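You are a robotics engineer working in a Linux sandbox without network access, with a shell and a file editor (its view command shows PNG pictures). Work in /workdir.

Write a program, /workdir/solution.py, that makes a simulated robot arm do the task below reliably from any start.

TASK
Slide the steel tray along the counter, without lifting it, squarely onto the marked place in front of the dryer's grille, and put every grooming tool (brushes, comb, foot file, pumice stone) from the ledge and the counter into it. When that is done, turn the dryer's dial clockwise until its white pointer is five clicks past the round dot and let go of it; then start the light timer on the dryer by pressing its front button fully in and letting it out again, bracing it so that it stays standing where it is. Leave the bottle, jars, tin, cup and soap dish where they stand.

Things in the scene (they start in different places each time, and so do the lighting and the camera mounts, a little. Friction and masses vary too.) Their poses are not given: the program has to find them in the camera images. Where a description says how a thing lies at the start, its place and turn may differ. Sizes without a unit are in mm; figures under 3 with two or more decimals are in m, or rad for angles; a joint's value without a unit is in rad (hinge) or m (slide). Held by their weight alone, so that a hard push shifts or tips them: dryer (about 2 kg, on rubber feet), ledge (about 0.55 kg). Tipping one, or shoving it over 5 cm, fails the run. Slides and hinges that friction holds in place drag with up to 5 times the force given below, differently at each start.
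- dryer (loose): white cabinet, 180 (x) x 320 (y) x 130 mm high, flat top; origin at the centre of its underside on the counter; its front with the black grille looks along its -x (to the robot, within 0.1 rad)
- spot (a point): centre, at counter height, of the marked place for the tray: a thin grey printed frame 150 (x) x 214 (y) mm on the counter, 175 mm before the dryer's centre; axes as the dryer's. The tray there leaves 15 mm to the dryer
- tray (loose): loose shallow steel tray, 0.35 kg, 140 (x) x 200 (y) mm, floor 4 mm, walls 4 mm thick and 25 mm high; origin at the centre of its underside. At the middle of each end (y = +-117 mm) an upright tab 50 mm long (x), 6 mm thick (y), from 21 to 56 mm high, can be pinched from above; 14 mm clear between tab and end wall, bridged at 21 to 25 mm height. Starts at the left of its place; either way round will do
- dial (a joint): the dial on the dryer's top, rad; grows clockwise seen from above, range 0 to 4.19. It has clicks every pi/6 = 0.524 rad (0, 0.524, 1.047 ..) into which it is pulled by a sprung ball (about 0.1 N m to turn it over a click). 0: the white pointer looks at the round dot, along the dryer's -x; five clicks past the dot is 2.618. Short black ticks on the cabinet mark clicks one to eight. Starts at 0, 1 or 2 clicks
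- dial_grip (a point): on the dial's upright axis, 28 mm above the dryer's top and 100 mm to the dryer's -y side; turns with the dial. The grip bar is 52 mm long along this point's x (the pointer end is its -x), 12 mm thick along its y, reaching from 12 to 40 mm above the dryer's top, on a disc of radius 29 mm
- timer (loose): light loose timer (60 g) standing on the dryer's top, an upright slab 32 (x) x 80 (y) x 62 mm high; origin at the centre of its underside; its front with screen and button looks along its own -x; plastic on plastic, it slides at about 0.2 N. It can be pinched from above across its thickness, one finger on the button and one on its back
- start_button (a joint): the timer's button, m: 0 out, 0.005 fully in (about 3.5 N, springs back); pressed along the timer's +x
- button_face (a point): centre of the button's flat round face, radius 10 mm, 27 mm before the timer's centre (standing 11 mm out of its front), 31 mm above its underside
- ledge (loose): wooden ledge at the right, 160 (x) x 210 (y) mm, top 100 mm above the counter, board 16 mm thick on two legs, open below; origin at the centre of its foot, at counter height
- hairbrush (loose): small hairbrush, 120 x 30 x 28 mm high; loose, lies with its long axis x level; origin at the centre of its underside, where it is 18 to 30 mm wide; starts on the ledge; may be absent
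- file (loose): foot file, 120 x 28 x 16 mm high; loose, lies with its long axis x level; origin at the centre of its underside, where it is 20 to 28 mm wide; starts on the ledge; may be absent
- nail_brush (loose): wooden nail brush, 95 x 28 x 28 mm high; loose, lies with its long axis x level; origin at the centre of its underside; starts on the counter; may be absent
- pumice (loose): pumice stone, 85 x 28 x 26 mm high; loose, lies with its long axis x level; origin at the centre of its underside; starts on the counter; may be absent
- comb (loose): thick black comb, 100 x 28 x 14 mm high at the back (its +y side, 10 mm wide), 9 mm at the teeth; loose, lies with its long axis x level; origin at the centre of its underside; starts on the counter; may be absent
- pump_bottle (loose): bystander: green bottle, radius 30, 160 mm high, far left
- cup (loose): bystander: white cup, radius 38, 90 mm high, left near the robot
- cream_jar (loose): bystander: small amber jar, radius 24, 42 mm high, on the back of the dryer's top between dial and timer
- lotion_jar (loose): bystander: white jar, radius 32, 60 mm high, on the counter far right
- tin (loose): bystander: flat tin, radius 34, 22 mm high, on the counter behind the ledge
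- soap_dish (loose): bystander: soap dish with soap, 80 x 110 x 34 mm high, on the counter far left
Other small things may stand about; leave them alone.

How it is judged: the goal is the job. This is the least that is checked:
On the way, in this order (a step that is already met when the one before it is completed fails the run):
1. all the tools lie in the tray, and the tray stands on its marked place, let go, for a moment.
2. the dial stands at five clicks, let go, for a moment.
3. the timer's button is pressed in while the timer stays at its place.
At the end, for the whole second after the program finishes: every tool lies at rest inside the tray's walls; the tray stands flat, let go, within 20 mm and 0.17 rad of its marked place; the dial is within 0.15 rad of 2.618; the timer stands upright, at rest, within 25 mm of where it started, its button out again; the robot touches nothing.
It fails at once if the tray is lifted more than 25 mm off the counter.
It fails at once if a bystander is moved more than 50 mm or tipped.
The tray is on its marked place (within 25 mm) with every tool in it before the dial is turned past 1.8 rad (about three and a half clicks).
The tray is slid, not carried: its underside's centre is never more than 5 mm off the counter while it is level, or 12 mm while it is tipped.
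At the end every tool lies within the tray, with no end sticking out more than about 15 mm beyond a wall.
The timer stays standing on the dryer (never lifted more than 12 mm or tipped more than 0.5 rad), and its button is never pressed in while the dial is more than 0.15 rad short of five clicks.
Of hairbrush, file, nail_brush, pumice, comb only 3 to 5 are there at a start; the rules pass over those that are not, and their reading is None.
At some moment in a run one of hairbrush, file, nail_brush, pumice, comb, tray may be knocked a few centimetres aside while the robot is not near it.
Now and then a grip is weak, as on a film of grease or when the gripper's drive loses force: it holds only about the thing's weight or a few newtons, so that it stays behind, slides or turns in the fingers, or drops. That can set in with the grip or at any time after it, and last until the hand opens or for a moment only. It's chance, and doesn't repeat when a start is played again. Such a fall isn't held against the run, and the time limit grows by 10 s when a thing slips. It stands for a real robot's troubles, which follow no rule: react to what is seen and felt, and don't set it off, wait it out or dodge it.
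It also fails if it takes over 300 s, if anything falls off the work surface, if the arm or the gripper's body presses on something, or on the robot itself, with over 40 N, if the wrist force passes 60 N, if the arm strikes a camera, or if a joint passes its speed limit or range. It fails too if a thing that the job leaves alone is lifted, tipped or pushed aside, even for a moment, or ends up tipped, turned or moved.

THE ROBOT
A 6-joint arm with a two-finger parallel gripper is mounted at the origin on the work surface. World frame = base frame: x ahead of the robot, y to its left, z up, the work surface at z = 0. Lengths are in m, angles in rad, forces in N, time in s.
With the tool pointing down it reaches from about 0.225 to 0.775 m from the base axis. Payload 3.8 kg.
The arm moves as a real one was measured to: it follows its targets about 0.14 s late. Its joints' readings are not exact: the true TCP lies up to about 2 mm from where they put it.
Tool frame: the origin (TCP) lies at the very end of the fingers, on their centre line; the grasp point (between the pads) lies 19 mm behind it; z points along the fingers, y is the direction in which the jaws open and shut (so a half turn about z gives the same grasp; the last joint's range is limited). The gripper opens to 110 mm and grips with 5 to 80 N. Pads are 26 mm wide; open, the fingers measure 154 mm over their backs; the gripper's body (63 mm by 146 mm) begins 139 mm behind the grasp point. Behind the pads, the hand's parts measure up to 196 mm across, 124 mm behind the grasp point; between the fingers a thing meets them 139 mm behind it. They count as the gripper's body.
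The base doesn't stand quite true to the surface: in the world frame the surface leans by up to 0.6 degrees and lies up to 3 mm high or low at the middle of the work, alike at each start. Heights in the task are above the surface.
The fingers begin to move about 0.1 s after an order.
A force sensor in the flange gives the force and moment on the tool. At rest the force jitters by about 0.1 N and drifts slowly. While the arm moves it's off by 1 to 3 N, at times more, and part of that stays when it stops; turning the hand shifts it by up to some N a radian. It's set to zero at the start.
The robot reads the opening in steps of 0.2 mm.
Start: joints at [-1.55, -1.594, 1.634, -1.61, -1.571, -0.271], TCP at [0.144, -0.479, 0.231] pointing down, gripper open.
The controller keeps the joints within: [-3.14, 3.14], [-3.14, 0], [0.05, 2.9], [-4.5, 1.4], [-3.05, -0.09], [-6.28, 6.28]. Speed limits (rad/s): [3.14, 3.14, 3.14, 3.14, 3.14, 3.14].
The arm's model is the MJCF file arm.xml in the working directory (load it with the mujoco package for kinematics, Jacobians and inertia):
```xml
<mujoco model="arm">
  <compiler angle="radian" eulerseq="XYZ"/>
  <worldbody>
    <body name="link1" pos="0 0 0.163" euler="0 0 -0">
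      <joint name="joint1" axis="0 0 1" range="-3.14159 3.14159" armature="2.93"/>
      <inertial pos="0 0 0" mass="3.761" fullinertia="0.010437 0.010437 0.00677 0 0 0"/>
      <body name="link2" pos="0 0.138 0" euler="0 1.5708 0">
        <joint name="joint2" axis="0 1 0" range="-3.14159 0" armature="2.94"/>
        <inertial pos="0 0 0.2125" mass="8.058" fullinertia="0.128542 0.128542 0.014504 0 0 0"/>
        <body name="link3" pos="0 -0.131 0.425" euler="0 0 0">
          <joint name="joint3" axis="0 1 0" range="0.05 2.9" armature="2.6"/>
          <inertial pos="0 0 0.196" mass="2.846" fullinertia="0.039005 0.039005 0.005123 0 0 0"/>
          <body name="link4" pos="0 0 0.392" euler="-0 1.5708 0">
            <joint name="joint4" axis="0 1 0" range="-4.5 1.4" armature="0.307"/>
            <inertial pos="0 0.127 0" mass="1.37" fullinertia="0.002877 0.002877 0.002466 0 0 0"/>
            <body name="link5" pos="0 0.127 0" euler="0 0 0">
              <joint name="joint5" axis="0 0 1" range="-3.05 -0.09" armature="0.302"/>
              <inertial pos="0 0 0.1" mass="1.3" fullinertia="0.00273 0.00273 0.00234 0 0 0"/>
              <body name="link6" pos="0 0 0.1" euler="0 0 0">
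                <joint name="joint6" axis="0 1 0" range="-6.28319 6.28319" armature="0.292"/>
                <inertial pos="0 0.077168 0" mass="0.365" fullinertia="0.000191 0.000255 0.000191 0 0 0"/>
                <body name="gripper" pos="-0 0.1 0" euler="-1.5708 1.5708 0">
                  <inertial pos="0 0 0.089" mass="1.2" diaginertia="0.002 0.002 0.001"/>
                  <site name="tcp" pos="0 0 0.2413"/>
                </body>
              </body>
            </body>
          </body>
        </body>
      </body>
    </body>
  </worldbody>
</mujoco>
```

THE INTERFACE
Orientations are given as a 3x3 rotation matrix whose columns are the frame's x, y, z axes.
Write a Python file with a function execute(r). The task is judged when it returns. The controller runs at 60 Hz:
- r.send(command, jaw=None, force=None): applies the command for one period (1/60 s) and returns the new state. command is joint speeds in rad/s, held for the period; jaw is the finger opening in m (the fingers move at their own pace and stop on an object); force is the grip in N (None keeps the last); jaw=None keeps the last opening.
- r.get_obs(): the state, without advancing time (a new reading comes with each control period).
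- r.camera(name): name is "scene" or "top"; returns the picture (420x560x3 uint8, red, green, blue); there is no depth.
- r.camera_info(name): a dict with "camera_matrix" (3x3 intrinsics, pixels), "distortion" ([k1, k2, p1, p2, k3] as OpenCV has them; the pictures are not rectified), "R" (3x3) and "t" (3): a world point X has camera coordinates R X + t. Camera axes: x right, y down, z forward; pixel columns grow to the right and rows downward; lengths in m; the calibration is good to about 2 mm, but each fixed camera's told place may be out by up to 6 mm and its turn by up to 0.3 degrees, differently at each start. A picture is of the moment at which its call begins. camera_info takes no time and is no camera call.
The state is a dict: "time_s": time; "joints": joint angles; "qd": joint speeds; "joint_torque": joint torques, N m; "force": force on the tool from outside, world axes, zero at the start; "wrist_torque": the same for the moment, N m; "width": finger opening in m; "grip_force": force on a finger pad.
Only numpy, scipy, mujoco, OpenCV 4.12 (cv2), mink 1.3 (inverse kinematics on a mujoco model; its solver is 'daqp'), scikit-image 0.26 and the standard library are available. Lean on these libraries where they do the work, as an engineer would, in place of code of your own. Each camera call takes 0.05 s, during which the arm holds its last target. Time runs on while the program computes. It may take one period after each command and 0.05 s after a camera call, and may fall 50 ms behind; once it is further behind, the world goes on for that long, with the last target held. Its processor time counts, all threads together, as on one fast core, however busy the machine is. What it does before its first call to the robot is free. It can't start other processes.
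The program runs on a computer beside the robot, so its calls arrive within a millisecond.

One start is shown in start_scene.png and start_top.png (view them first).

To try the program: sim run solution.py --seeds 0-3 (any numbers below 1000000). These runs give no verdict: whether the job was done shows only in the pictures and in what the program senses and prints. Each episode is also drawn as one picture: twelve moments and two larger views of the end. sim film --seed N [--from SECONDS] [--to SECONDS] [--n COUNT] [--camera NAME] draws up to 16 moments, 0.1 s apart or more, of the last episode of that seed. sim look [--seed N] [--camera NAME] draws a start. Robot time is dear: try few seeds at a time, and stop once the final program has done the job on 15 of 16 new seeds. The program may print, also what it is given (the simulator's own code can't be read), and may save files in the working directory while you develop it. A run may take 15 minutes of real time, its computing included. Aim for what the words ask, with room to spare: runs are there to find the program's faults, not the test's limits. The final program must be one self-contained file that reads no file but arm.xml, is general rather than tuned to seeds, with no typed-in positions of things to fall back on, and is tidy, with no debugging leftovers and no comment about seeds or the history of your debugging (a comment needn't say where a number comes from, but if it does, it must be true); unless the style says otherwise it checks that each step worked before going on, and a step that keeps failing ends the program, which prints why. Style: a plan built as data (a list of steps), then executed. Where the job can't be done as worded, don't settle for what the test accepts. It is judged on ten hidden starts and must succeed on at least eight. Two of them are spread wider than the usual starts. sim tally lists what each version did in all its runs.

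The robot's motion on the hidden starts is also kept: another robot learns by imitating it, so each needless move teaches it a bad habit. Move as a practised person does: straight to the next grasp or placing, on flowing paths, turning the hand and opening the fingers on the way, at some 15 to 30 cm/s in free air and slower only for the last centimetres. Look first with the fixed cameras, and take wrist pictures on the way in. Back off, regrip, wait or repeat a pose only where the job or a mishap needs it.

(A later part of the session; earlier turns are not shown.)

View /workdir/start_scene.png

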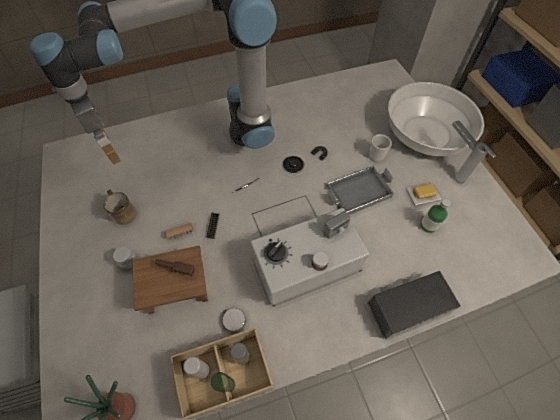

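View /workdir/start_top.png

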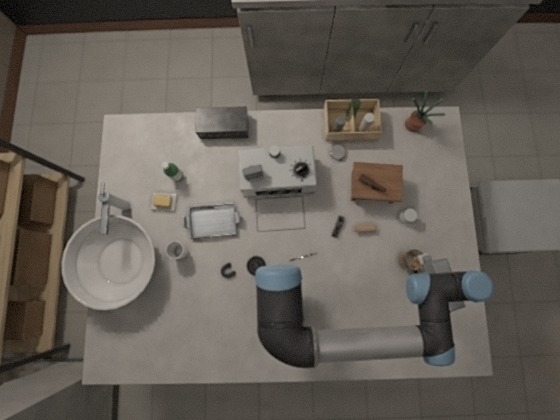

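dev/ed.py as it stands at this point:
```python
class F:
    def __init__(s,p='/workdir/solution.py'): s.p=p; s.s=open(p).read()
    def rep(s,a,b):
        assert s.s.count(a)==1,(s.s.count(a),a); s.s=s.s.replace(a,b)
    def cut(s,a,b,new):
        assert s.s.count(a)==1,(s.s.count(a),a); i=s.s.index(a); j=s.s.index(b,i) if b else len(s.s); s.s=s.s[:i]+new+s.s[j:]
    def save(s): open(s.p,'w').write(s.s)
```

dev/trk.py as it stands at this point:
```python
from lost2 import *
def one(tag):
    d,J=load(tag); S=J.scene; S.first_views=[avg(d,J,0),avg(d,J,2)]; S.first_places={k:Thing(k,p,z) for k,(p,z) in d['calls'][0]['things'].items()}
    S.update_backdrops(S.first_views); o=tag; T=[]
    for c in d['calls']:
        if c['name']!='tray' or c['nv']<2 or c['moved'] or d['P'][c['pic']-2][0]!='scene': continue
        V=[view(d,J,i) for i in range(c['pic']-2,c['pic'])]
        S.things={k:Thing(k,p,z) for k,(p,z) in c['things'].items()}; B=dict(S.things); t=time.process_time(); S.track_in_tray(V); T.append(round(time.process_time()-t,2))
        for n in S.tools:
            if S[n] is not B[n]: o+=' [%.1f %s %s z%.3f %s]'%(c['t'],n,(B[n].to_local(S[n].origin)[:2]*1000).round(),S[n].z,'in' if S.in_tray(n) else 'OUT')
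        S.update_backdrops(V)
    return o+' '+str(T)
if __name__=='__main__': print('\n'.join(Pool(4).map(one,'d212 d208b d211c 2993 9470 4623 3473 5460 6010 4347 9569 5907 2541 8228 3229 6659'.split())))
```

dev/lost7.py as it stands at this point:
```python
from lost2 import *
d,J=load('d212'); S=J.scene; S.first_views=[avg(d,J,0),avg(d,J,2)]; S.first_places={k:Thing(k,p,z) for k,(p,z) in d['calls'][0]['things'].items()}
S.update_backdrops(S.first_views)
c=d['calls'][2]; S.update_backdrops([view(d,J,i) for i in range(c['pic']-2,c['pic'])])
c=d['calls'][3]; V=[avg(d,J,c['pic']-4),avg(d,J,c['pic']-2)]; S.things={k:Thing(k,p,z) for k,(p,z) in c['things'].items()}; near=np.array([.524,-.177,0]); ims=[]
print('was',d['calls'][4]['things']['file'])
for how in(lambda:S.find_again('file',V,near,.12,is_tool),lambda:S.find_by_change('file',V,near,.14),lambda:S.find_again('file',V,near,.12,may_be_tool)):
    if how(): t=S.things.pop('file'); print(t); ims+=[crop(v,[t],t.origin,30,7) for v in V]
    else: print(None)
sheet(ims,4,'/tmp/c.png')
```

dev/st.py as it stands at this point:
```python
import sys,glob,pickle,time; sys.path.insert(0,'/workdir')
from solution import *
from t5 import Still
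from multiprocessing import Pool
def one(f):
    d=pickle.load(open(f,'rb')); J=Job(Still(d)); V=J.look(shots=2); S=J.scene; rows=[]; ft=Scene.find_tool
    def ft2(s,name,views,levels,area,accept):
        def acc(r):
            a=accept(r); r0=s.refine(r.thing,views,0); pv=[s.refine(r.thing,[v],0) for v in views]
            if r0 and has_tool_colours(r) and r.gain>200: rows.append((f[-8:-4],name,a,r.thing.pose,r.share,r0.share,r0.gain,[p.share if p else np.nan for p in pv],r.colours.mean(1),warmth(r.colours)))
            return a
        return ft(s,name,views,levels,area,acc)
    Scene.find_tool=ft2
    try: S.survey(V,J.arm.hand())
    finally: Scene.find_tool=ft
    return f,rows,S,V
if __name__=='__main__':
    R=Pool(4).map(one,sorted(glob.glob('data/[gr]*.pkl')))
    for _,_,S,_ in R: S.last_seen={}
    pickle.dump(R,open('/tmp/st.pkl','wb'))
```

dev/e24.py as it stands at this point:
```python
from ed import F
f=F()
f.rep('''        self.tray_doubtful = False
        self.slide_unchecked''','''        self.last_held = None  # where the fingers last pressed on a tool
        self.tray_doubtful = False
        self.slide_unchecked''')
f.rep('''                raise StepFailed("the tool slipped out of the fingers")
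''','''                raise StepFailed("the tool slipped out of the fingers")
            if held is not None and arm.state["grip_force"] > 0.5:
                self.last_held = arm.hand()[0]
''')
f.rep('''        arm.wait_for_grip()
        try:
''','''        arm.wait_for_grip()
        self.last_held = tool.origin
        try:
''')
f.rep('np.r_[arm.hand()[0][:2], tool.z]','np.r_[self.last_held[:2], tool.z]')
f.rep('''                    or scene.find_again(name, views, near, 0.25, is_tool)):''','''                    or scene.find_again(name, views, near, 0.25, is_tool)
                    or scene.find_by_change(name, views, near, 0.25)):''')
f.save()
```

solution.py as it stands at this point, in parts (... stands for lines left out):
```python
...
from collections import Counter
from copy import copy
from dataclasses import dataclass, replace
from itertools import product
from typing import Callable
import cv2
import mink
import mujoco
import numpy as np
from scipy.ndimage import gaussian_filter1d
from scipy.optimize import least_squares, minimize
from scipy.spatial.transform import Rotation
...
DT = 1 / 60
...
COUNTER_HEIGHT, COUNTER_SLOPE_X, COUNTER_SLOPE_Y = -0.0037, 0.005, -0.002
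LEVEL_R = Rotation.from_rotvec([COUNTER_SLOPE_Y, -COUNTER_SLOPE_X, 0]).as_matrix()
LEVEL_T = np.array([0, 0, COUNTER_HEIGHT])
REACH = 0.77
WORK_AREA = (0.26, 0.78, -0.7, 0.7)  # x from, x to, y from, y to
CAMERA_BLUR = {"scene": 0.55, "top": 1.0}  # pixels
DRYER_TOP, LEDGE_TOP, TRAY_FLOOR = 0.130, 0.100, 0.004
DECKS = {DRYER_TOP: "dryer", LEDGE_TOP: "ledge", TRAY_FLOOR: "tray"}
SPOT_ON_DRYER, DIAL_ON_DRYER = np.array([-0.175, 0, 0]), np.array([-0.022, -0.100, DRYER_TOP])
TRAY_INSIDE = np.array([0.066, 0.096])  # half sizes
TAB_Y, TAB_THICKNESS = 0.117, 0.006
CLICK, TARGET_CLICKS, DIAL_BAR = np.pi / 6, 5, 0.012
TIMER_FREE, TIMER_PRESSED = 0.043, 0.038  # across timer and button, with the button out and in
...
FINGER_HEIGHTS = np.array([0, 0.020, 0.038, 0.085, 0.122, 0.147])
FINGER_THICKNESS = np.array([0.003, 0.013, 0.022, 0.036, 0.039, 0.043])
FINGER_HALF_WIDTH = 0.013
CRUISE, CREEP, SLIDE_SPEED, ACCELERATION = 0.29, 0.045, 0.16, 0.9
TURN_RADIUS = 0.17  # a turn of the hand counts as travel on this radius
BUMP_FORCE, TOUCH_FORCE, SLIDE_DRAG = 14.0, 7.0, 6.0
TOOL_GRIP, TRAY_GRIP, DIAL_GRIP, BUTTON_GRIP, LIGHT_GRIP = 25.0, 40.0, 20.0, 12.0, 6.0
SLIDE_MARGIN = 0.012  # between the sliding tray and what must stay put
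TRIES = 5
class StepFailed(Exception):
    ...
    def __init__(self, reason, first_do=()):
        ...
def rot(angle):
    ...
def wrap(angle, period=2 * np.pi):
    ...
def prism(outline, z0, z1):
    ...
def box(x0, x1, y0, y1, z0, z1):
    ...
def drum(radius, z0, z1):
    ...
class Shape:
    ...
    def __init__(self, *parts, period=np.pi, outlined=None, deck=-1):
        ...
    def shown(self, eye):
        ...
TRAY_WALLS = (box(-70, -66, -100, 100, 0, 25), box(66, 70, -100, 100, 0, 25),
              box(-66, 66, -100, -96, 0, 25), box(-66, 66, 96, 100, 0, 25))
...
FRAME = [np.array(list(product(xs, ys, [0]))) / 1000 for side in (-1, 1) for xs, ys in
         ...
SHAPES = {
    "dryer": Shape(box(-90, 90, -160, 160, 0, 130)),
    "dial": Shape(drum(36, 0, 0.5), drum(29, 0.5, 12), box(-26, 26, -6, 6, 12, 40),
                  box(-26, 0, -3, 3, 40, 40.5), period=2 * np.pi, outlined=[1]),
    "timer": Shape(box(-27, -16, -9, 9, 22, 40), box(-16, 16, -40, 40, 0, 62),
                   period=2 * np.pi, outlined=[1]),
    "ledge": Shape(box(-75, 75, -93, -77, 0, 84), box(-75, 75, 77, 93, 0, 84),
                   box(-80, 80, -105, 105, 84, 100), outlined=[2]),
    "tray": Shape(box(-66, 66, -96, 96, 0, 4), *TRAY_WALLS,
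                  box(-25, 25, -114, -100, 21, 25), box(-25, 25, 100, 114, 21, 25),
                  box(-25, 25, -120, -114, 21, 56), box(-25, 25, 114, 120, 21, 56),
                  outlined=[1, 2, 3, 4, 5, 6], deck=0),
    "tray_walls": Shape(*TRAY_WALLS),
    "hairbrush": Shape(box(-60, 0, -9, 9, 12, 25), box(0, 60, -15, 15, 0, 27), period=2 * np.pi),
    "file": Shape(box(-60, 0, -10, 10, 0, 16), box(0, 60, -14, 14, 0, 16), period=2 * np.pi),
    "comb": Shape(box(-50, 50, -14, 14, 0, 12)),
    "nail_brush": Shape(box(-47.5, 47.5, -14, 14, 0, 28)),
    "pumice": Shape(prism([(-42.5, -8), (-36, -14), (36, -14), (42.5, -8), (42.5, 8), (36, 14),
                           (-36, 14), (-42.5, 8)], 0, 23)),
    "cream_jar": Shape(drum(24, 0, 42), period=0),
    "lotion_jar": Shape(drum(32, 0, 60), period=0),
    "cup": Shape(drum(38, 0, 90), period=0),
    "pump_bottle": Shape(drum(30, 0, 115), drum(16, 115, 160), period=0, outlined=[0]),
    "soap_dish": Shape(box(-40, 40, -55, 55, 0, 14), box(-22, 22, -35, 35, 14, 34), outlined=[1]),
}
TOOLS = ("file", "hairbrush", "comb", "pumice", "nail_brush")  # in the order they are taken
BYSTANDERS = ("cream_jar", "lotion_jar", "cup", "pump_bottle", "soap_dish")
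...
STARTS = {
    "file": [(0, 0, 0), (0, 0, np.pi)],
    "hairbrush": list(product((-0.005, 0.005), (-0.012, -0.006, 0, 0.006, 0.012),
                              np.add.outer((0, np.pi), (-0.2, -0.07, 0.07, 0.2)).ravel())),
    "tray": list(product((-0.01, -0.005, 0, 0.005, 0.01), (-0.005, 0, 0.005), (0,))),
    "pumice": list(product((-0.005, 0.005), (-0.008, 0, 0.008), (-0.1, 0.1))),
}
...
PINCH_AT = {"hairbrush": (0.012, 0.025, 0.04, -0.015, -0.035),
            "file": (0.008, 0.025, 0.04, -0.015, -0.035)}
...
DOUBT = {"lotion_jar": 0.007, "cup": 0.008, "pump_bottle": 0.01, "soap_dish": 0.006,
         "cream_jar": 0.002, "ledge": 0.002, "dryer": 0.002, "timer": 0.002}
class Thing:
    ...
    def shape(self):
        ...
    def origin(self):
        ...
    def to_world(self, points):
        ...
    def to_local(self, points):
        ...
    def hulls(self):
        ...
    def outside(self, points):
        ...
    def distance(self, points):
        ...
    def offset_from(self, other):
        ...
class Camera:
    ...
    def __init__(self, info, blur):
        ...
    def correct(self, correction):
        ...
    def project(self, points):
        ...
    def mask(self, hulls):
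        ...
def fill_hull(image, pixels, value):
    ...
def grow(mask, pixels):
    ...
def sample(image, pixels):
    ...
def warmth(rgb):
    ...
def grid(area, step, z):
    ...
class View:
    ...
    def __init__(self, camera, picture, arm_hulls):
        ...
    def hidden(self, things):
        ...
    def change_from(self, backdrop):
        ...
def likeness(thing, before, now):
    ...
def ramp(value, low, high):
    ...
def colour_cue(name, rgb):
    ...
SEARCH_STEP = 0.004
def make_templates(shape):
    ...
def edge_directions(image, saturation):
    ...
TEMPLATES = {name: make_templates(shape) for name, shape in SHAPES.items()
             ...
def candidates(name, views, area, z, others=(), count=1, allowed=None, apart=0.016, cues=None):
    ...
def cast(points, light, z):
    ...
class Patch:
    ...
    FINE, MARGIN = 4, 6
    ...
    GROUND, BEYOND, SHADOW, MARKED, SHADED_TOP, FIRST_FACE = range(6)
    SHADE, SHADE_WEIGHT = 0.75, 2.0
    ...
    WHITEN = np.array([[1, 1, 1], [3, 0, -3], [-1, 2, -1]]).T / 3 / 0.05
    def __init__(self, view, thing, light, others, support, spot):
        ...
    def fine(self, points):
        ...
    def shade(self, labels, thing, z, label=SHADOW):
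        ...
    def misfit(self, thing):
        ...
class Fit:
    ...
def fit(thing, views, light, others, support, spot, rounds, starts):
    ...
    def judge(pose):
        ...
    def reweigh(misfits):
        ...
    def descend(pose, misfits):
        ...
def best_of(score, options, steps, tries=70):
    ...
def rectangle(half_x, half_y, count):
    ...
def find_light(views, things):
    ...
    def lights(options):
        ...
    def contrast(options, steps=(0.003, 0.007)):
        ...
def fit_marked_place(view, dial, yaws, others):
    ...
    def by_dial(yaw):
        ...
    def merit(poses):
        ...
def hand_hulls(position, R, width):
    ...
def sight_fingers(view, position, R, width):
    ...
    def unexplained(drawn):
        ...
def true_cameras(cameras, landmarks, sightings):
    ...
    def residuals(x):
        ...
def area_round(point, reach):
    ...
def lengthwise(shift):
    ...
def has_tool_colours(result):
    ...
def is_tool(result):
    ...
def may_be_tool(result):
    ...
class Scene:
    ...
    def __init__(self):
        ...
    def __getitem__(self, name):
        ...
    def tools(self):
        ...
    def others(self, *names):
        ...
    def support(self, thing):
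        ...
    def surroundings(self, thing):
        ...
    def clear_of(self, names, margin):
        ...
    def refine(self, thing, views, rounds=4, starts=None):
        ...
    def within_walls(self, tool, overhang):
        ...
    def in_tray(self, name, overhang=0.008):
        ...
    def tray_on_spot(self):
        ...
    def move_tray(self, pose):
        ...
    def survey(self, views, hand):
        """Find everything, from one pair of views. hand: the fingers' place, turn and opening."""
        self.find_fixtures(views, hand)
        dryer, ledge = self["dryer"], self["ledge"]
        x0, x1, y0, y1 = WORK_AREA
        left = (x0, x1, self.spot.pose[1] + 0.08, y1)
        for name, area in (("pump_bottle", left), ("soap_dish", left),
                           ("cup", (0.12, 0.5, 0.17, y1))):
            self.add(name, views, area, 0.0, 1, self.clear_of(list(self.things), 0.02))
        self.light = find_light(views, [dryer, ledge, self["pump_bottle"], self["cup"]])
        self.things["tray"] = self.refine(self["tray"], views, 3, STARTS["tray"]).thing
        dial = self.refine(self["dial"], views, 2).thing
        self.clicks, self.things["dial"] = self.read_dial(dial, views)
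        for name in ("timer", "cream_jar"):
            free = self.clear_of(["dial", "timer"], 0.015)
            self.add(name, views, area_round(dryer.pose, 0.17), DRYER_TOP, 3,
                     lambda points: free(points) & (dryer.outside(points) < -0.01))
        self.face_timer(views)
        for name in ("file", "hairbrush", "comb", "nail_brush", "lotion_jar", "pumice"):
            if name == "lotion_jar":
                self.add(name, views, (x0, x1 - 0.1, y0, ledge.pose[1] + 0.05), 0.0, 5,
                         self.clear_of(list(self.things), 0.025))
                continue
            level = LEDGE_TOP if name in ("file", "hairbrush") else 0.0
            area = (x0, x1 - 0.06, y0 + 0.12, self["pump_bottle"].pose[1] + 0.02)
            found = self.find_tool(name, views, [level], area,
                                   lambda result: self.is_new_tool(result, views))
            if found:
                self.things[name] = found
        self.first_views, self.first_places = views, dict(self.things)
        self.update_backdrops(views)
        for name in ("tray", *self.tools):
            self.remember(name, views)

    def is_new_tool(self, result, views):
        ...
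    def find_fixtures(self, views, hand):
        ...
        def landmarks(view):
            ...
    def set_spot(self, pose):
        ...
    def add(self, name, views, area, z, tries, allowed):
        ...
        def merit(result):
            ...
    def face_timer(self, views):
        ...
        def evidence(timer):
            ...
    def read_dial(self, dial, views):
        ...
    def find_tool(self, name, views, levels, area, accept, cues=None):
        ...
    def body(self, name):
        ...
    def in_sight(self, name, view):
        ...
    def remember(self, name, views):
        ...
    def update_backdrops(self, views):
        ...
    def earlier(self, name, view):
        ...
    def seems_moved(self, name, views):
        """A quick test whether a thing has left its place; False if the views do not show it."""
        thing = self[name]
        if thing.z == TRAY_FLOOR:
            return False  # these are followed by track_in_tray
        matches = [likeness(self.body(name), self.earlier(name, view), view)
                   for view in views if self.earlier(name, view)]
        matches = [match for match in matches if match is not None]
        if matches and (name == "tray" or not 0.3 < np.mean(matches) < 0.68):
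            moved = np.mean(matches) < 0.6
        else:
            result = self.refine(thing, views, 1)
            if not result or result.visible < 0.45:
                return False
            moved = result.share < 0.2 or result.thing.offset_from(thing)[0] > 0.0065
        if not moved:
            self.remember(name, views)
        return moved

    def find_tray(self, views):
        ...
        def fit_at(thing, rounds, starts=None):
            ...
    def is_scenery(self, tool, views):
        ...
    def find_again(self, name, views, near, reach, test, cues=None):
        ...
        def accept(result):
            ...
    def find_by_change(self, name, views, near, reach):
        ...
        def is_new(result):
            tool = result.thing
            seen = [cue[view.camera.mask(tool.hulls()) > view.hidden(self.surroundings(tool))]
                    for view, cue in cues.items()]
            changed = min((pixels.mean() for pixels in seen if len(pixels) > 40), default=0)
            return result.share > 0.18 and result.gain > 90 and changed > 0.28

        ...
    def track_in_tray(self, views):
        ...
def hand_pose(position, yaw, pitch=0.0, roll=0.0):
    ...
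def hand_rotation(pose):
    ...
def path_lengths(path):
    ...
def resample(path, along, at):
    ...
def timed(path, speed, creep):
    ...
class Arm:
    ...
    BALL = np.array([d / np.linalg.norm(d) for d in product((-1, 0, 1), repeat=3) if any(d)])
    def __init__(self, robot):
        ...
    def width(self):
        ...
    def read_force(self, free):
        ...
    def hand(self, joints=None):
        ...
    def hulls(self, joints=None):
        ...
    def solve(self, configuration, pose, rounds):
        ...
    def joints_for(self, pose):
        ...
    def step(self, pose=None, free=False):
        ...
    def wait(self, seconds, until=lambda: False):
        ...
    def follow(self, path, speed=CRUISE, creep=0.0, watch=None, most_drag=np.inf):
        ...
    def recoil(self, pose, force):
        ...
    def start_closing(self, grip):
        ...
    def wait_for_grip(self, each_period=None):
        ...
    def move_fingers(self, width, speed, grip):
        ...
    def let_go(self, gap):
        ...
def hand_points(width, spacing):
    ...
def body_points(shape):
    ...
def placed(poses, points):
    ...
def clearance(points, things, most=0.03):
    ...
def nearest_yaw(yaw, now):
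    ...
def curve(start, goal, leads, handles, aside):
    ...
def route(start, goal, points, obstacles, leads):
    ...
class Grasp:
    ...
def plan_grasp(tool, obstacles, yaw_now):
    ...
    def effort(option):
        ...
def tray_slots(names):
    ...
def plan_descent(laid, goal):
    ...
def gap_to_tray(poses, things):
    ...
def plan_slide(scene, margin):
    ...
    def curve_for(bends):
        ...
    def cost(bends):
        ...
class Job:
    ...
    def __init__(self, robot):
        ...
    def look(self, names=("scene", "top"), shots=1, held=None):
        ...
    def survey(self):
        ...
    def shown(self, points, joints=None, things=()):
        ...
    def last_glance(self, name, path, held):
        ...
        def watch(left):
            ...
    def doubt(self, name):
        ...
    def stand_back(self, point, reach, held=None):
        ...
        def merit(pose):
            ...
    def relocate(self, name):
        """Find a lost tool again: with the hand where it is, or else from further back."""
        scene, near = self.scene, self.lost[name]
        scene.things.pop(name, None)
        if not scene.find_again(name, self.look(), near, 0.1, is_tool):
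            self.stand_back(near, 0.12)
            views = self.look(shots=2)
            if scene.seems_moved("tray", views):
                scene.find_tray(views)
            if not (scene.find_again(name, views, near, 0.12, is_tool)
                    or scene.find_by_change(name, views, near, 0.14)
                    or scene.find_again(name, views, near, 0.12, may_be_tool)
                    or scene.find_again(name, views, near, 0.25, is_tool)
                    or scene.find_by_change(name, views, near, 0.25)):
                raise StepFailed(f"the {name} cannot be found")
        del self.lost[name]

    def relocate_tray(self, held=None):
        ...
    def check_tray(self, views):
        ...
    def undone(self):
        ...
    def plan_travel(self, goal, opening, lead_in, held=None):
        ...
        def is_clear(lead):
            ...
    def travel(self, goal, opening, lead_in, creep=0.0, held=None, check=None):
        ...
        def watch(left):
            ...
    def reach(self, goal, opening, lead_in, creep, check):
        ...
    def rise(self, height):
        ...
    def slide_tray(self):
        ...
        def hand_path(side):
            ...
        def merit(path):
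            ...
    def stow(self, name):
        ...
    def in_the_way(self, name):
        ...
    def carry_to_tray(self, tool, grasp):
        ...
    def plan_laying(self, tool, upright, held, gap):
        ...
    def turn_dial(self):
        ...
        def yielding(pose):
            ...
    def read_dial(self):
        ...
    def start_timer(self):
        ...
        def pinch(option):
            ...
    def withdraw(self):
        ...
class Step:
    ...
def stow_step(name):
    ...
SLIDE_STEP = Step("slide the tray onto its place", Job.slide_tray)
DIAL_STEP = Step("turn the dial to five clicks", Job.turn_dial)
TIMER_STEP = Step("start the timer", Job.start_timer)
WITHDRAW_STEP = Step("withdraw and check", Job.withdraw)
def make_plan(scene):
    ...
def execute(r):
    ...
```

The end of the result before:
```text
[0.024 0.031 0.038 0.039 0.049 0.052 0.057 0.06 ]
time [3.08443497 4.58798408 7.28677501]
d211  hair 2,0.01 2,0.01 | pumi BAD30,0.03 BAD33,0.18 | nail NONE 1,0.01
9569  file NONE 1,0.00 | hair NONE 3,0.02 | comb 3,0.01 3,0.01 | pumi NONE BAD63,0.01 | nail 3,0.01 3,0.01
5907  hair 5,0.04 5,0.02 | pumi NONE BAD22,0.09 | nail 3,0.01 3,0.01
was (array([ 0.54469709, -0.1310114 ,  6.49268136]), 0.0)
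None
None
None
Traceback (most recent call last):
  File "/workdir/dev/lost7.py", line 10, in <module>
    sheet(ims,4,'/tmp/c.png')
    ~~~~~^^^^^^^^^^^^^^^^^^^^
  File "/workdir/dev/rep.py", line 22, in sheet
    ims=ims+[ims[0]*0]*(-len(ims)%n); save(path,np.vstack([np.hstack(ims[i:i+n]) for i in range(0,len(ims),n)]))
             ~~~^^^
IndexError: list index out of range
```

```bash
cd /workdir && export OPENBLAS_NUM_THREADS=1 OMP_NUM_THREADS=1 PYTHONUNBUFFERED=1 && python - <<'E'
s=open('dev/lost7.py').read()
s=s[:s.index("for how in")]+'''
ft=Scene.find_tool
def ft2(s,n,v,l,a,acc,cues=None):
    def a2(r): k=acc(r); print('  ',r.thing.pose.round(3),r.thing.z,'sh %.2f g %d vis %.2f'%(r.share,r.gain,r.visible),r.colours.mean(1).round(2),k,s.is_scenery(r.thing,v)); return k
    return ft(s,n,v,l,a,a2,cues)
Scene.find_tool=ft2
for reach in(.14,.25): print(S.find_by_change('file',V,near,reach)); S.things.pop('file',None)
t=Thing('file',np.array([.522,-.135,6.49])); r=S.refine(t,V,4,STARTS['file']); print(r)
for v in V:
    ims.append(crop(v,[r.thing],t.origin,35,6)); w=copy(v); w.rgb=np.dstack([v.change_from(S.backdrops[v.camera])]*3); ims.append(crop(w,[],t.origin,35,6))
sheet(ims,4,'/tmp/c.png')
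'''
open('dev/lost8.py','w').write(s)
E
python dev/lost8.py
```

View /tmp/c.png

```text
was (array([ 0.54469709, -0.1310114 ,  6.49268136]), 0.0)
   [ 0.523 -0.134  0.217] 0.0 sh 0.15 g 168 vis 0.86 [0.79 0.71] False False
   [ 0.576 -0.123  6.606] 0.0 sh 0.17 g 98 vis 0.52 [0.76 0.57] False False
   [ 0.591 -0.123  9.75 ] 0.004 sh 0.14 g 101 vis 0.56 [-1.18  0.75] False False
   [ 0.52  -0.11  12.081] 0.004 sh 0.13 g 138 vis 0.71 [0.75 0.69] False False
False
   [ 0.523 -0.135  0.215] 0.0 sh 0.17 g 193 vis 0.87 [0.79 0.7 ] False False
   [ 0.575 -0.123  6.606] 0.0 sh 0.17 g 98 vis 0.52 [0.76 0.58] False False
   [ 0.302 -0.127  4.522] 0.0 sh 0.36 g 304 vis 1.00 [0.9  0.83] True False
True
Fit(thing=Thing(name='file', pose=array([ 0.52285906, -0.13456357,  6.50507702]), z=0.0), gain=np.float64(183.9903115417543), share=np.float64(0.16010557506273393), colours=array([[0.78542576, 0.79022147, 0.7724415 ],
       [0.70503888, 0.71119689, 0.68717771]]), visible=np.float64(0.8808290155440415), rest=np.float64(0.9528043979597065), lightness=np.float64(0.7767177651673297))
```

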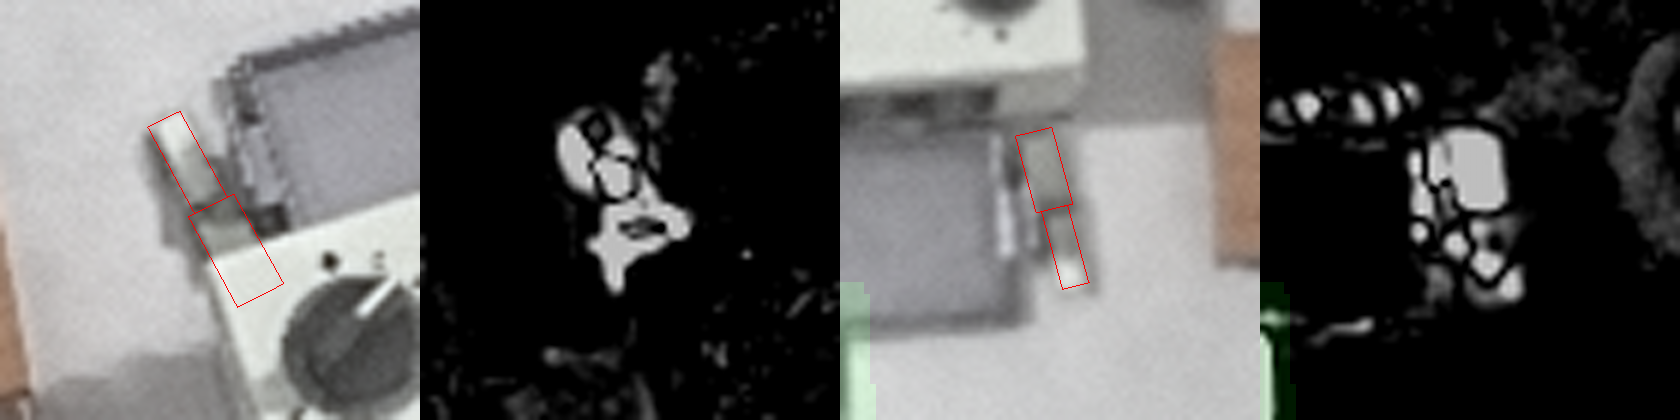

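```bash
cd /workdir/dev && export OPENBLAS_NUM_THREADS=1 OMP_NUM_THREADS=1 PYTHONUNBUFFERED=1 && cat > e29.py <<'E'
from ed import F
f=F()
f.rep('result.share > 0.18 and result.gain > 90','result.share > 0.13 and result.gain > 110')
f.rep('''near, 0.25, is_tool)
                    or scene.find_by_change(name, views, near, 0.25)):''','''near, 0.25, is_tool)):''')
f.rep('self["pump_bottle"].pose[1] + 0.02)','self["pump_bottle"].pose[1] + 0.025)')
f.rep('''        if thing.z == TRAY_FLOOR:
            return False  # these are followed by track_in_tray
''','''        if thing.z == TRAY_FLOOR:
            return False  # track_in_tray follows the tools in the tray
''')
f.save()
E
python e29.py; cd ..; python dev/lost8.py | head -7; python dev/lost4.py | grep -E 'BAD|NONE NONE'; python dev/trk.py | sed 's/ \[0.0,.*//'; python dev/st3.py; awk 'length>100{print FNR}' solution.py; python -m pyflakes solution.py 2>&1 | head; grep -n 'is_something\|check_contents\|LENGTHWISE' solution.py; diff dev/sol_a.py solution.py
```

```text
was (array([ 0.54469709, -0.1310114 ,  6.49268136]), 0.0)
   [ 0.523 -0.134  0.217] 0.0 sh 0.15 g 168 vis 0.86 [0.79 0.71] True False
True
   [ 0.523 -0.135  0.215] 0.0 sh 0.17 g 193 vis 0.87 [0.79 0.7 ] True False
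   [ 0.302 -0.127  4.522] 0.0 sh 0.36 g 304 vis 1.00 [0.9  0.83] True False
True
Fit(thing=Thing(name='file', pose=array([ 0.52285906, -0.13456357,  6.50507702]), z=0.0), gain=np.float64(183.9903115417543), share=np.float64(0.16010557506273393), colours=array([[0.78542576, 0.79022147, 0.7724415 ],
d211  hair 2,0.01 2,0.01 | pumi BAD30,0.03 BAD33,0.18 | nail NONE 1,0.01
4347  file NONE 3,0.01 | hair NONE BAD62,0.02 | comb 2,0.00 2,0.00 | pumi NONE 4,0.04 | nail NONE 3,0.05
9569  file NONE 1,0.00 | hair NONE 3,0.02 | comb 3,0.01 3,0.01 | pumi NONE BAD63,0.01 | nail 3,0.01 3,0.01
5907  hair 5,0.04 5,0.02 | pumi NONE BAD22,0.09 | nail 3,0.01 3,0.01
d212 [30.5 file [-23.   0.] z0.004 OUT] [35.6 file [-25.   0.] z0.004 OUT] [41.6 file [-25.   0.] z0.004 OUT] [46.6 file [-24.  -1.] z0.004 OUT] [46.6 comb [2. 8.] z0.004 in] [54.8 file [-24.  -0.] z0.004 OUT] [54.8 comb [-3. -6.] z0.004 in]
d208b [37.7 hairbrush [-17. -24.] z0.004 in]
d211c [48.7 nail_brush [ 8. -7.] z0.004 in]
2993 [27.9 hairbrush [ 12. -19.] z0.004 in] [35.4 hairbrush [ 12. -17.] z0.004 in]
9470
4623
3473
5460
6010
4347
9569
5907
2541 [25.4 comb [-16. -22.] z0.004 in]
8228
3229
6659 [28.0 comb [ 5. -7.] z0.004 in]
time [3.39806571 4.67891535 6.60326074]
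173d172
< LENGTHWISE = [(0, 0, 0), (-0.008, 0, 0), (0.008, 0, 0)]
295a295,301
>     def change_from(self, backdrop):
>         """How much each pixel differs from an earlier picture, 0 to 1, soft shadows left aside."""
>         ratio = cv2.GaussianBlur(np.log((self.rgb + 0.15) / (backdrop + 0.15)), (0, 0), 0.8)
>         ratio = np.clip(128 + 200 * ratio, 0, 255).astype(np.uint8)
>         sharp = cv2.absdiff(ratio, cv2.medianBlur(ratio, 31)).max(-1)
>         return ramp(sharp.astype(np.float32) / 200, 0.03, 0.15)
> 
378,379c384,388
< def candidates(name, views, area, z, others=(), count=1, allowed=None, apart=0.016):
<     """The likeliest rough poses of a thing whose origin lies within an area, best first."""
---
> def candidates(name, views, area, z, others=(), count=1, allowed=None, apart=0.016, cues=None):
>     """The likeliest rough poses of a thing whose origin lies within an area, best first.
> 
>     cues: per view, a picture that is bright where the thing may be; else its colour is the cue.
>     """
388,389c397,398
<         features += visible * np.dstack([edge_directions(rgb, saturation) / saturation,
<                                          colour_cue(name, rgb)])
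---
>         cue = sample(cues[view], pixels) if cues else colour_cue(name, rgb)
>         features += visible * np.dstack([edge_directions(rgb, saturation) / saturation, cue])
707a717,721
> def lengthwise(shift):
>     """Starts for a fit: in place, and shifted both ways along the thing."""
>     return [(0, 0, 0), (-shift, 0, 0), (shift, 0, 0)]
> 
> 
728,732d741
< def is_something(result):
<     """Whether a fit shows a thing of the tool's size, which may be the tool turned over."""
<     return result.share > 0.25 and result.gain > 250
< 
< 
735c744
<     return is_something(result) and has_tool_colours(result)
---
>     return result.share > 0.25 and result.gain > 250 and has_tool_colours(result)
744a754
>         self.backdrops = {}  # camera: the scene without the arm, as it was at the last grasp
773a784,787
>     def within_walls(self, tool, overhang):
>         corners = self["tray"].to_local(tool.to_world(tool.shape.corners))
>         return bool(np.all(np.abs(corners[:, :2]) < SHAPES["tray_walls"].half + overhang))
> 
775,778c789,790
<         if name not in self.things or self[name].z != TRAY_FLOOR:
<             return False
<         corners = self["tray"].to_local(self[name].to_world(self[name].shape.corners))
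<         return bool(np.all(np.abs(corners[:, :2]) < TRAY_INSIDE + 0.004 + overhang))
---
>         return (name in self.things and self[name].z == TRAY_FLOOR
>                 and self.within_walls(self[name], overhang))
802,803c814,815
<         for name, area in (("tray", left), ("pump_bottle", left), ("soap_dish", left),
<                            ("cup", (0.16, 0.45, 0.17, y1))):
---
>         for name, area in (("pump_bottle", left), ("soap_dish", left),
>                            ("cup", (0.12, 0.5, 0.17, y1))):
806c818
<         self.things["tray"] = self.refine(self["tray"], views).thing
---
>         self.things["tray"] = self.refine(self["tray"], views, 3, STARTS["tray"]).thing
816c828
<                 self.add(name, views, (x0 + 0.04, x1 - 0.1, y0, ledge.pose[1]), 0.0, 3,
---
>                 self.add(name, views, (x0, x1 - 0.1, y0, ledge.pose[1] + 0.05), 0.0, 5,
820c832
<             area = (x0, x1 - 0.06, y0 + 0.12, self["soap_dish"].pose[1])
---
>             area = (x0, x1 - 0.06, y0 + 0.12, self["pump_bottle"].pose[1] + 0.025)
825a838
>         self.update_backdrops(views)
843c856
<             shifted = self.refine(tool, views, 0, [(-0.015, 0, 0), (0.015, 0, 0)])
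---
>             shifted = self.refine(tool, views, 0, lengthwise(0.015)[1:])
848c861
<         """Find the dial, the marked place, the dryer and the ledge, truing the cameras on them."""
---
>         """Find the dial, tray, marked place, dryer and ledge, and true the cameras on them."""
851a865,866
>         tray = candidates("tray", views, (x0, x1, dial.pose[1], y1), 0.0,
>                           allowed=lambda points: dial.distance(points) > 0.15)[0][1]
853c868
<         self.set_spot(fit_marked_place(top, dial, yaws, []))
---
>         self.set_spot(fit_marked_place(top, dial, yaws, [tray]))
863c878
<             frame = Thing("tray", fit_marked_place(view, seen, yaws, [dryer]))
---
>             frame = Thing("tray", fit_marked_place(view, seen, yaws, [dryer, tray]))
872c887
<         self.set_spot(fit_marked_place(top, self["dial"], yaws, [dryer]))
---
>         self.set_spot(fit_marked_place(top, self["dial"], yaws, [dryer, tray]))
873a889
>         self.things["tray"] = self.refine(tray, views, 1).thing
887c903,908
<         best = max(filter(None, fits), key=lambda result: result.share).thing
---
> 
>         def merit(result):
>             """The white jar is told from the tools round it by a top as light as the counter."""
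>             return result.share + (min(result.lightness, 0.95) if name == "lotion_jar" else 0)
> 
>         best = max(filter(None, fits), key=merit).thing
927c948
<     def find_tool(self, name, views, levels, area, accept):
---
>     def find_tool(self, name, views, levels, area, accept, cues=None):
940c961,962
<             rough += candidates(name, views, where, z, others, 7, allowed, apart=0.06)
---
>             rough += candidates(name, views, where, z, others, 7, allowed,
>                                 0.02 if cues else 0.06, cues)
942,943c964,965
<         for score, thing in sorted(rough, key=lambda option: -option[0])[:7]:
<             if score < 0.36 or (best and best.share > 0.5 and best.gain > 600):
---
>         for score, thing in sorted(rough, key=lambda option: -option[0]):
>             if score < (0.3 if cues else 0.36) or (best and best.share > 0.5 and best.gain > 600):
946c968
<             if not result or result.gain < 130:
---
>             if not result or result.gain < (50 if cues else 130):
949c971
<             result = result and self.refine(result.thing, views, 2, LENGTHWISE)
---
>             result = result and self.refine(result.thing, views, 2, lengthwise(0.008))
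970a993,997
>     def update_backdrops(self, views):
>         for view in views:
>             before = self.backdrops.get(view.camera, view.rgb)
>             self.backdrops[view.camera] = np.where(view.arm[..., None], before, view.rgb)
> 
980,982c1007
<             result = self.refine(thing, views, 1)
<             return bool(result and result.visible > 0.45
<                         and (result.share < 0.05 or not has_tool_colours(result)))
---
>             return False  # track_in_tray follows the tools in the tray
1026c1051
<     def find_again(self, name, views, near, reach, test):
---
>     def find_again(self, name, views, near, reach, test, cues=None):
1029,1035c1054,1062
<             return (np.linalg.norm(result.thing.pose[:2] - near[:2]) < reach * 1.4
<                     and result.visible > 0.55 and test(result)
<                     and not self.is_scenery(result.thing, views))
< 
<         levels = [0.0] + [z for z, deck in DECKS.items() if self[deck].outside(near) < reach
<                           and (deck != "dryer" or test is is_something)]
<         found = self.find_tool(name, views, levels, area_round(near, reach), accept)
---
>             tool = result.thing
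>             if tool.z == TRAY_FLOOR and not cues and not self.within_walls(tool, 0.012):
>                 return False  # by its looks alone, a tab can pass for a tool across the wall
>             return (np.linalg.norm(tool.pose[:2] - near[:2]) < reach * 1.4 and result.visible > 0.55
>                     and test(result) and not self.is_scenery(tool, views))
> 
>         levels = [0.0] + [z for z, deck in DECKS.items()
>                           if self[deck].outside(near) < reach and (deck != "dryer" or cues)]
>         found = self.find_tool(name, views, levels, area_round(near, reach), accept, cues)
1040a1068,1092
>     def find_by_change(self, name, views, near, reach):
>         """Look for a tool that may be turned over or hard to see, where the picture has changed."""
>         cues = {view: view.change_from(self.backdrops[view.camera]) for view in views}
> 
>         def is_new(result):
>             tool = result.thing
>             seen = [cue[view.camera.mask(tool.hulls()) > view.hidden(self.surroundings(tool))]
>                     for view, cue in cues.items()]
>             changed = min((pixels.mean() for pixels in seen if len(pixels) > 40), default=0)
>             return result.share > 0.13 and result.gain > 110 and changed > 0.28
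> 
>         return self.find_again(name, views, near, reach, is_new, cues)
> 
>     def track_in_tray(self, views):
>         """Update the poses of the tools in the tray that clearly are not where they were laid."""
>         for tool in [self[name] for name in self.tools if self[name].z == TRAY_FLOOR]:
>             result = self.refine(tool, views, 1, lengthwise(0.024))
>             if not result or result.visible < 0.45:
>                 continue
>             if result.share < 0.05 or not has_tool_colours(result):
>                 if not self.find_by_change(tool.name, views, tool.origin, 0.04):
>                     self.find_again(tool.name, views, tool.origin, 0.07, is_tool)
>             elif result.share > 0.45 and result.thing.offset_from(tool)[0] > 0.019:
>                 self.things[tool.name] = result.thing
> 
1442a1495
>         self.last_held = None  # where the fingers last pressed on a tool
1520,1522c1573,1575
<         near = self.lost[name]
<         self.scene.things.pop(name, None)
<         if not self.scene.find_again(name, self.look(), near, 0.1, is_tool):
---
>         scene, near = self.scene, self.lost[name]
>         scene.things.pop(name, None)
>         if not scene.find_again(name, self.look(), near, 0.1, is_tool):
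1525,1528c1578,1583
<             if self.scene.seems_moved("tray", views):
<                 self.scene.find_tray(views)
<             if not any(self.scene.find_again(name, views, near, reach, test) for reach, test in
<                        ((0.12, may_be_tool), (0.25, is_tool), (0.15, is_something))):
---
>             if scene.seems_moved("tray", views):
>                 scene.find_tray(views)
>             if not (scene.find_again(name, views, near, 0.12, is_tool)
>                     or scene.find_by_change(name, views, near, 0.14)
>                     or scene.find_again(name, views, near, 0.12, may_be_tool)
>                     or scene.find_again(name, views, near, 0.25, is_tool)):
1540c1595
<         self.check_contents(views)
---
>         self.scene.track_in_tray(views)
1550,1556c1605
<             self.check_contents(views)
< 
<     def check_contents(self, views):
<         for name in self.scene.tools:
<             tool = self.scene[name]
<             if tool.z == TRAY_FLOOR and self.scene.seems_moved(name, views):
<                 self.scene.find_again(name, views, tool.origin, 0.07, is_tool)
---
>             scene.track_in_tray(views)
1596a1646,1647
>             if held is not None and arm.state["grip_force"] > 0.5:
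>                 self.last_held = arm.hand()[0]
1676c1727,1729
<         self.check_tray(self.look())
---
>         views = self.look()
>         self.check_tray(views)
>         scene.update_backdrops(views)
1677a1731
>         self.last_held = tool.origin
1685c1739
<             self.lost[name] = np.r_[arm.hand()[0][:2], tool.z]
---
>             self.lost[name] = np.r_[self.last_held[:2], tool.z]
```

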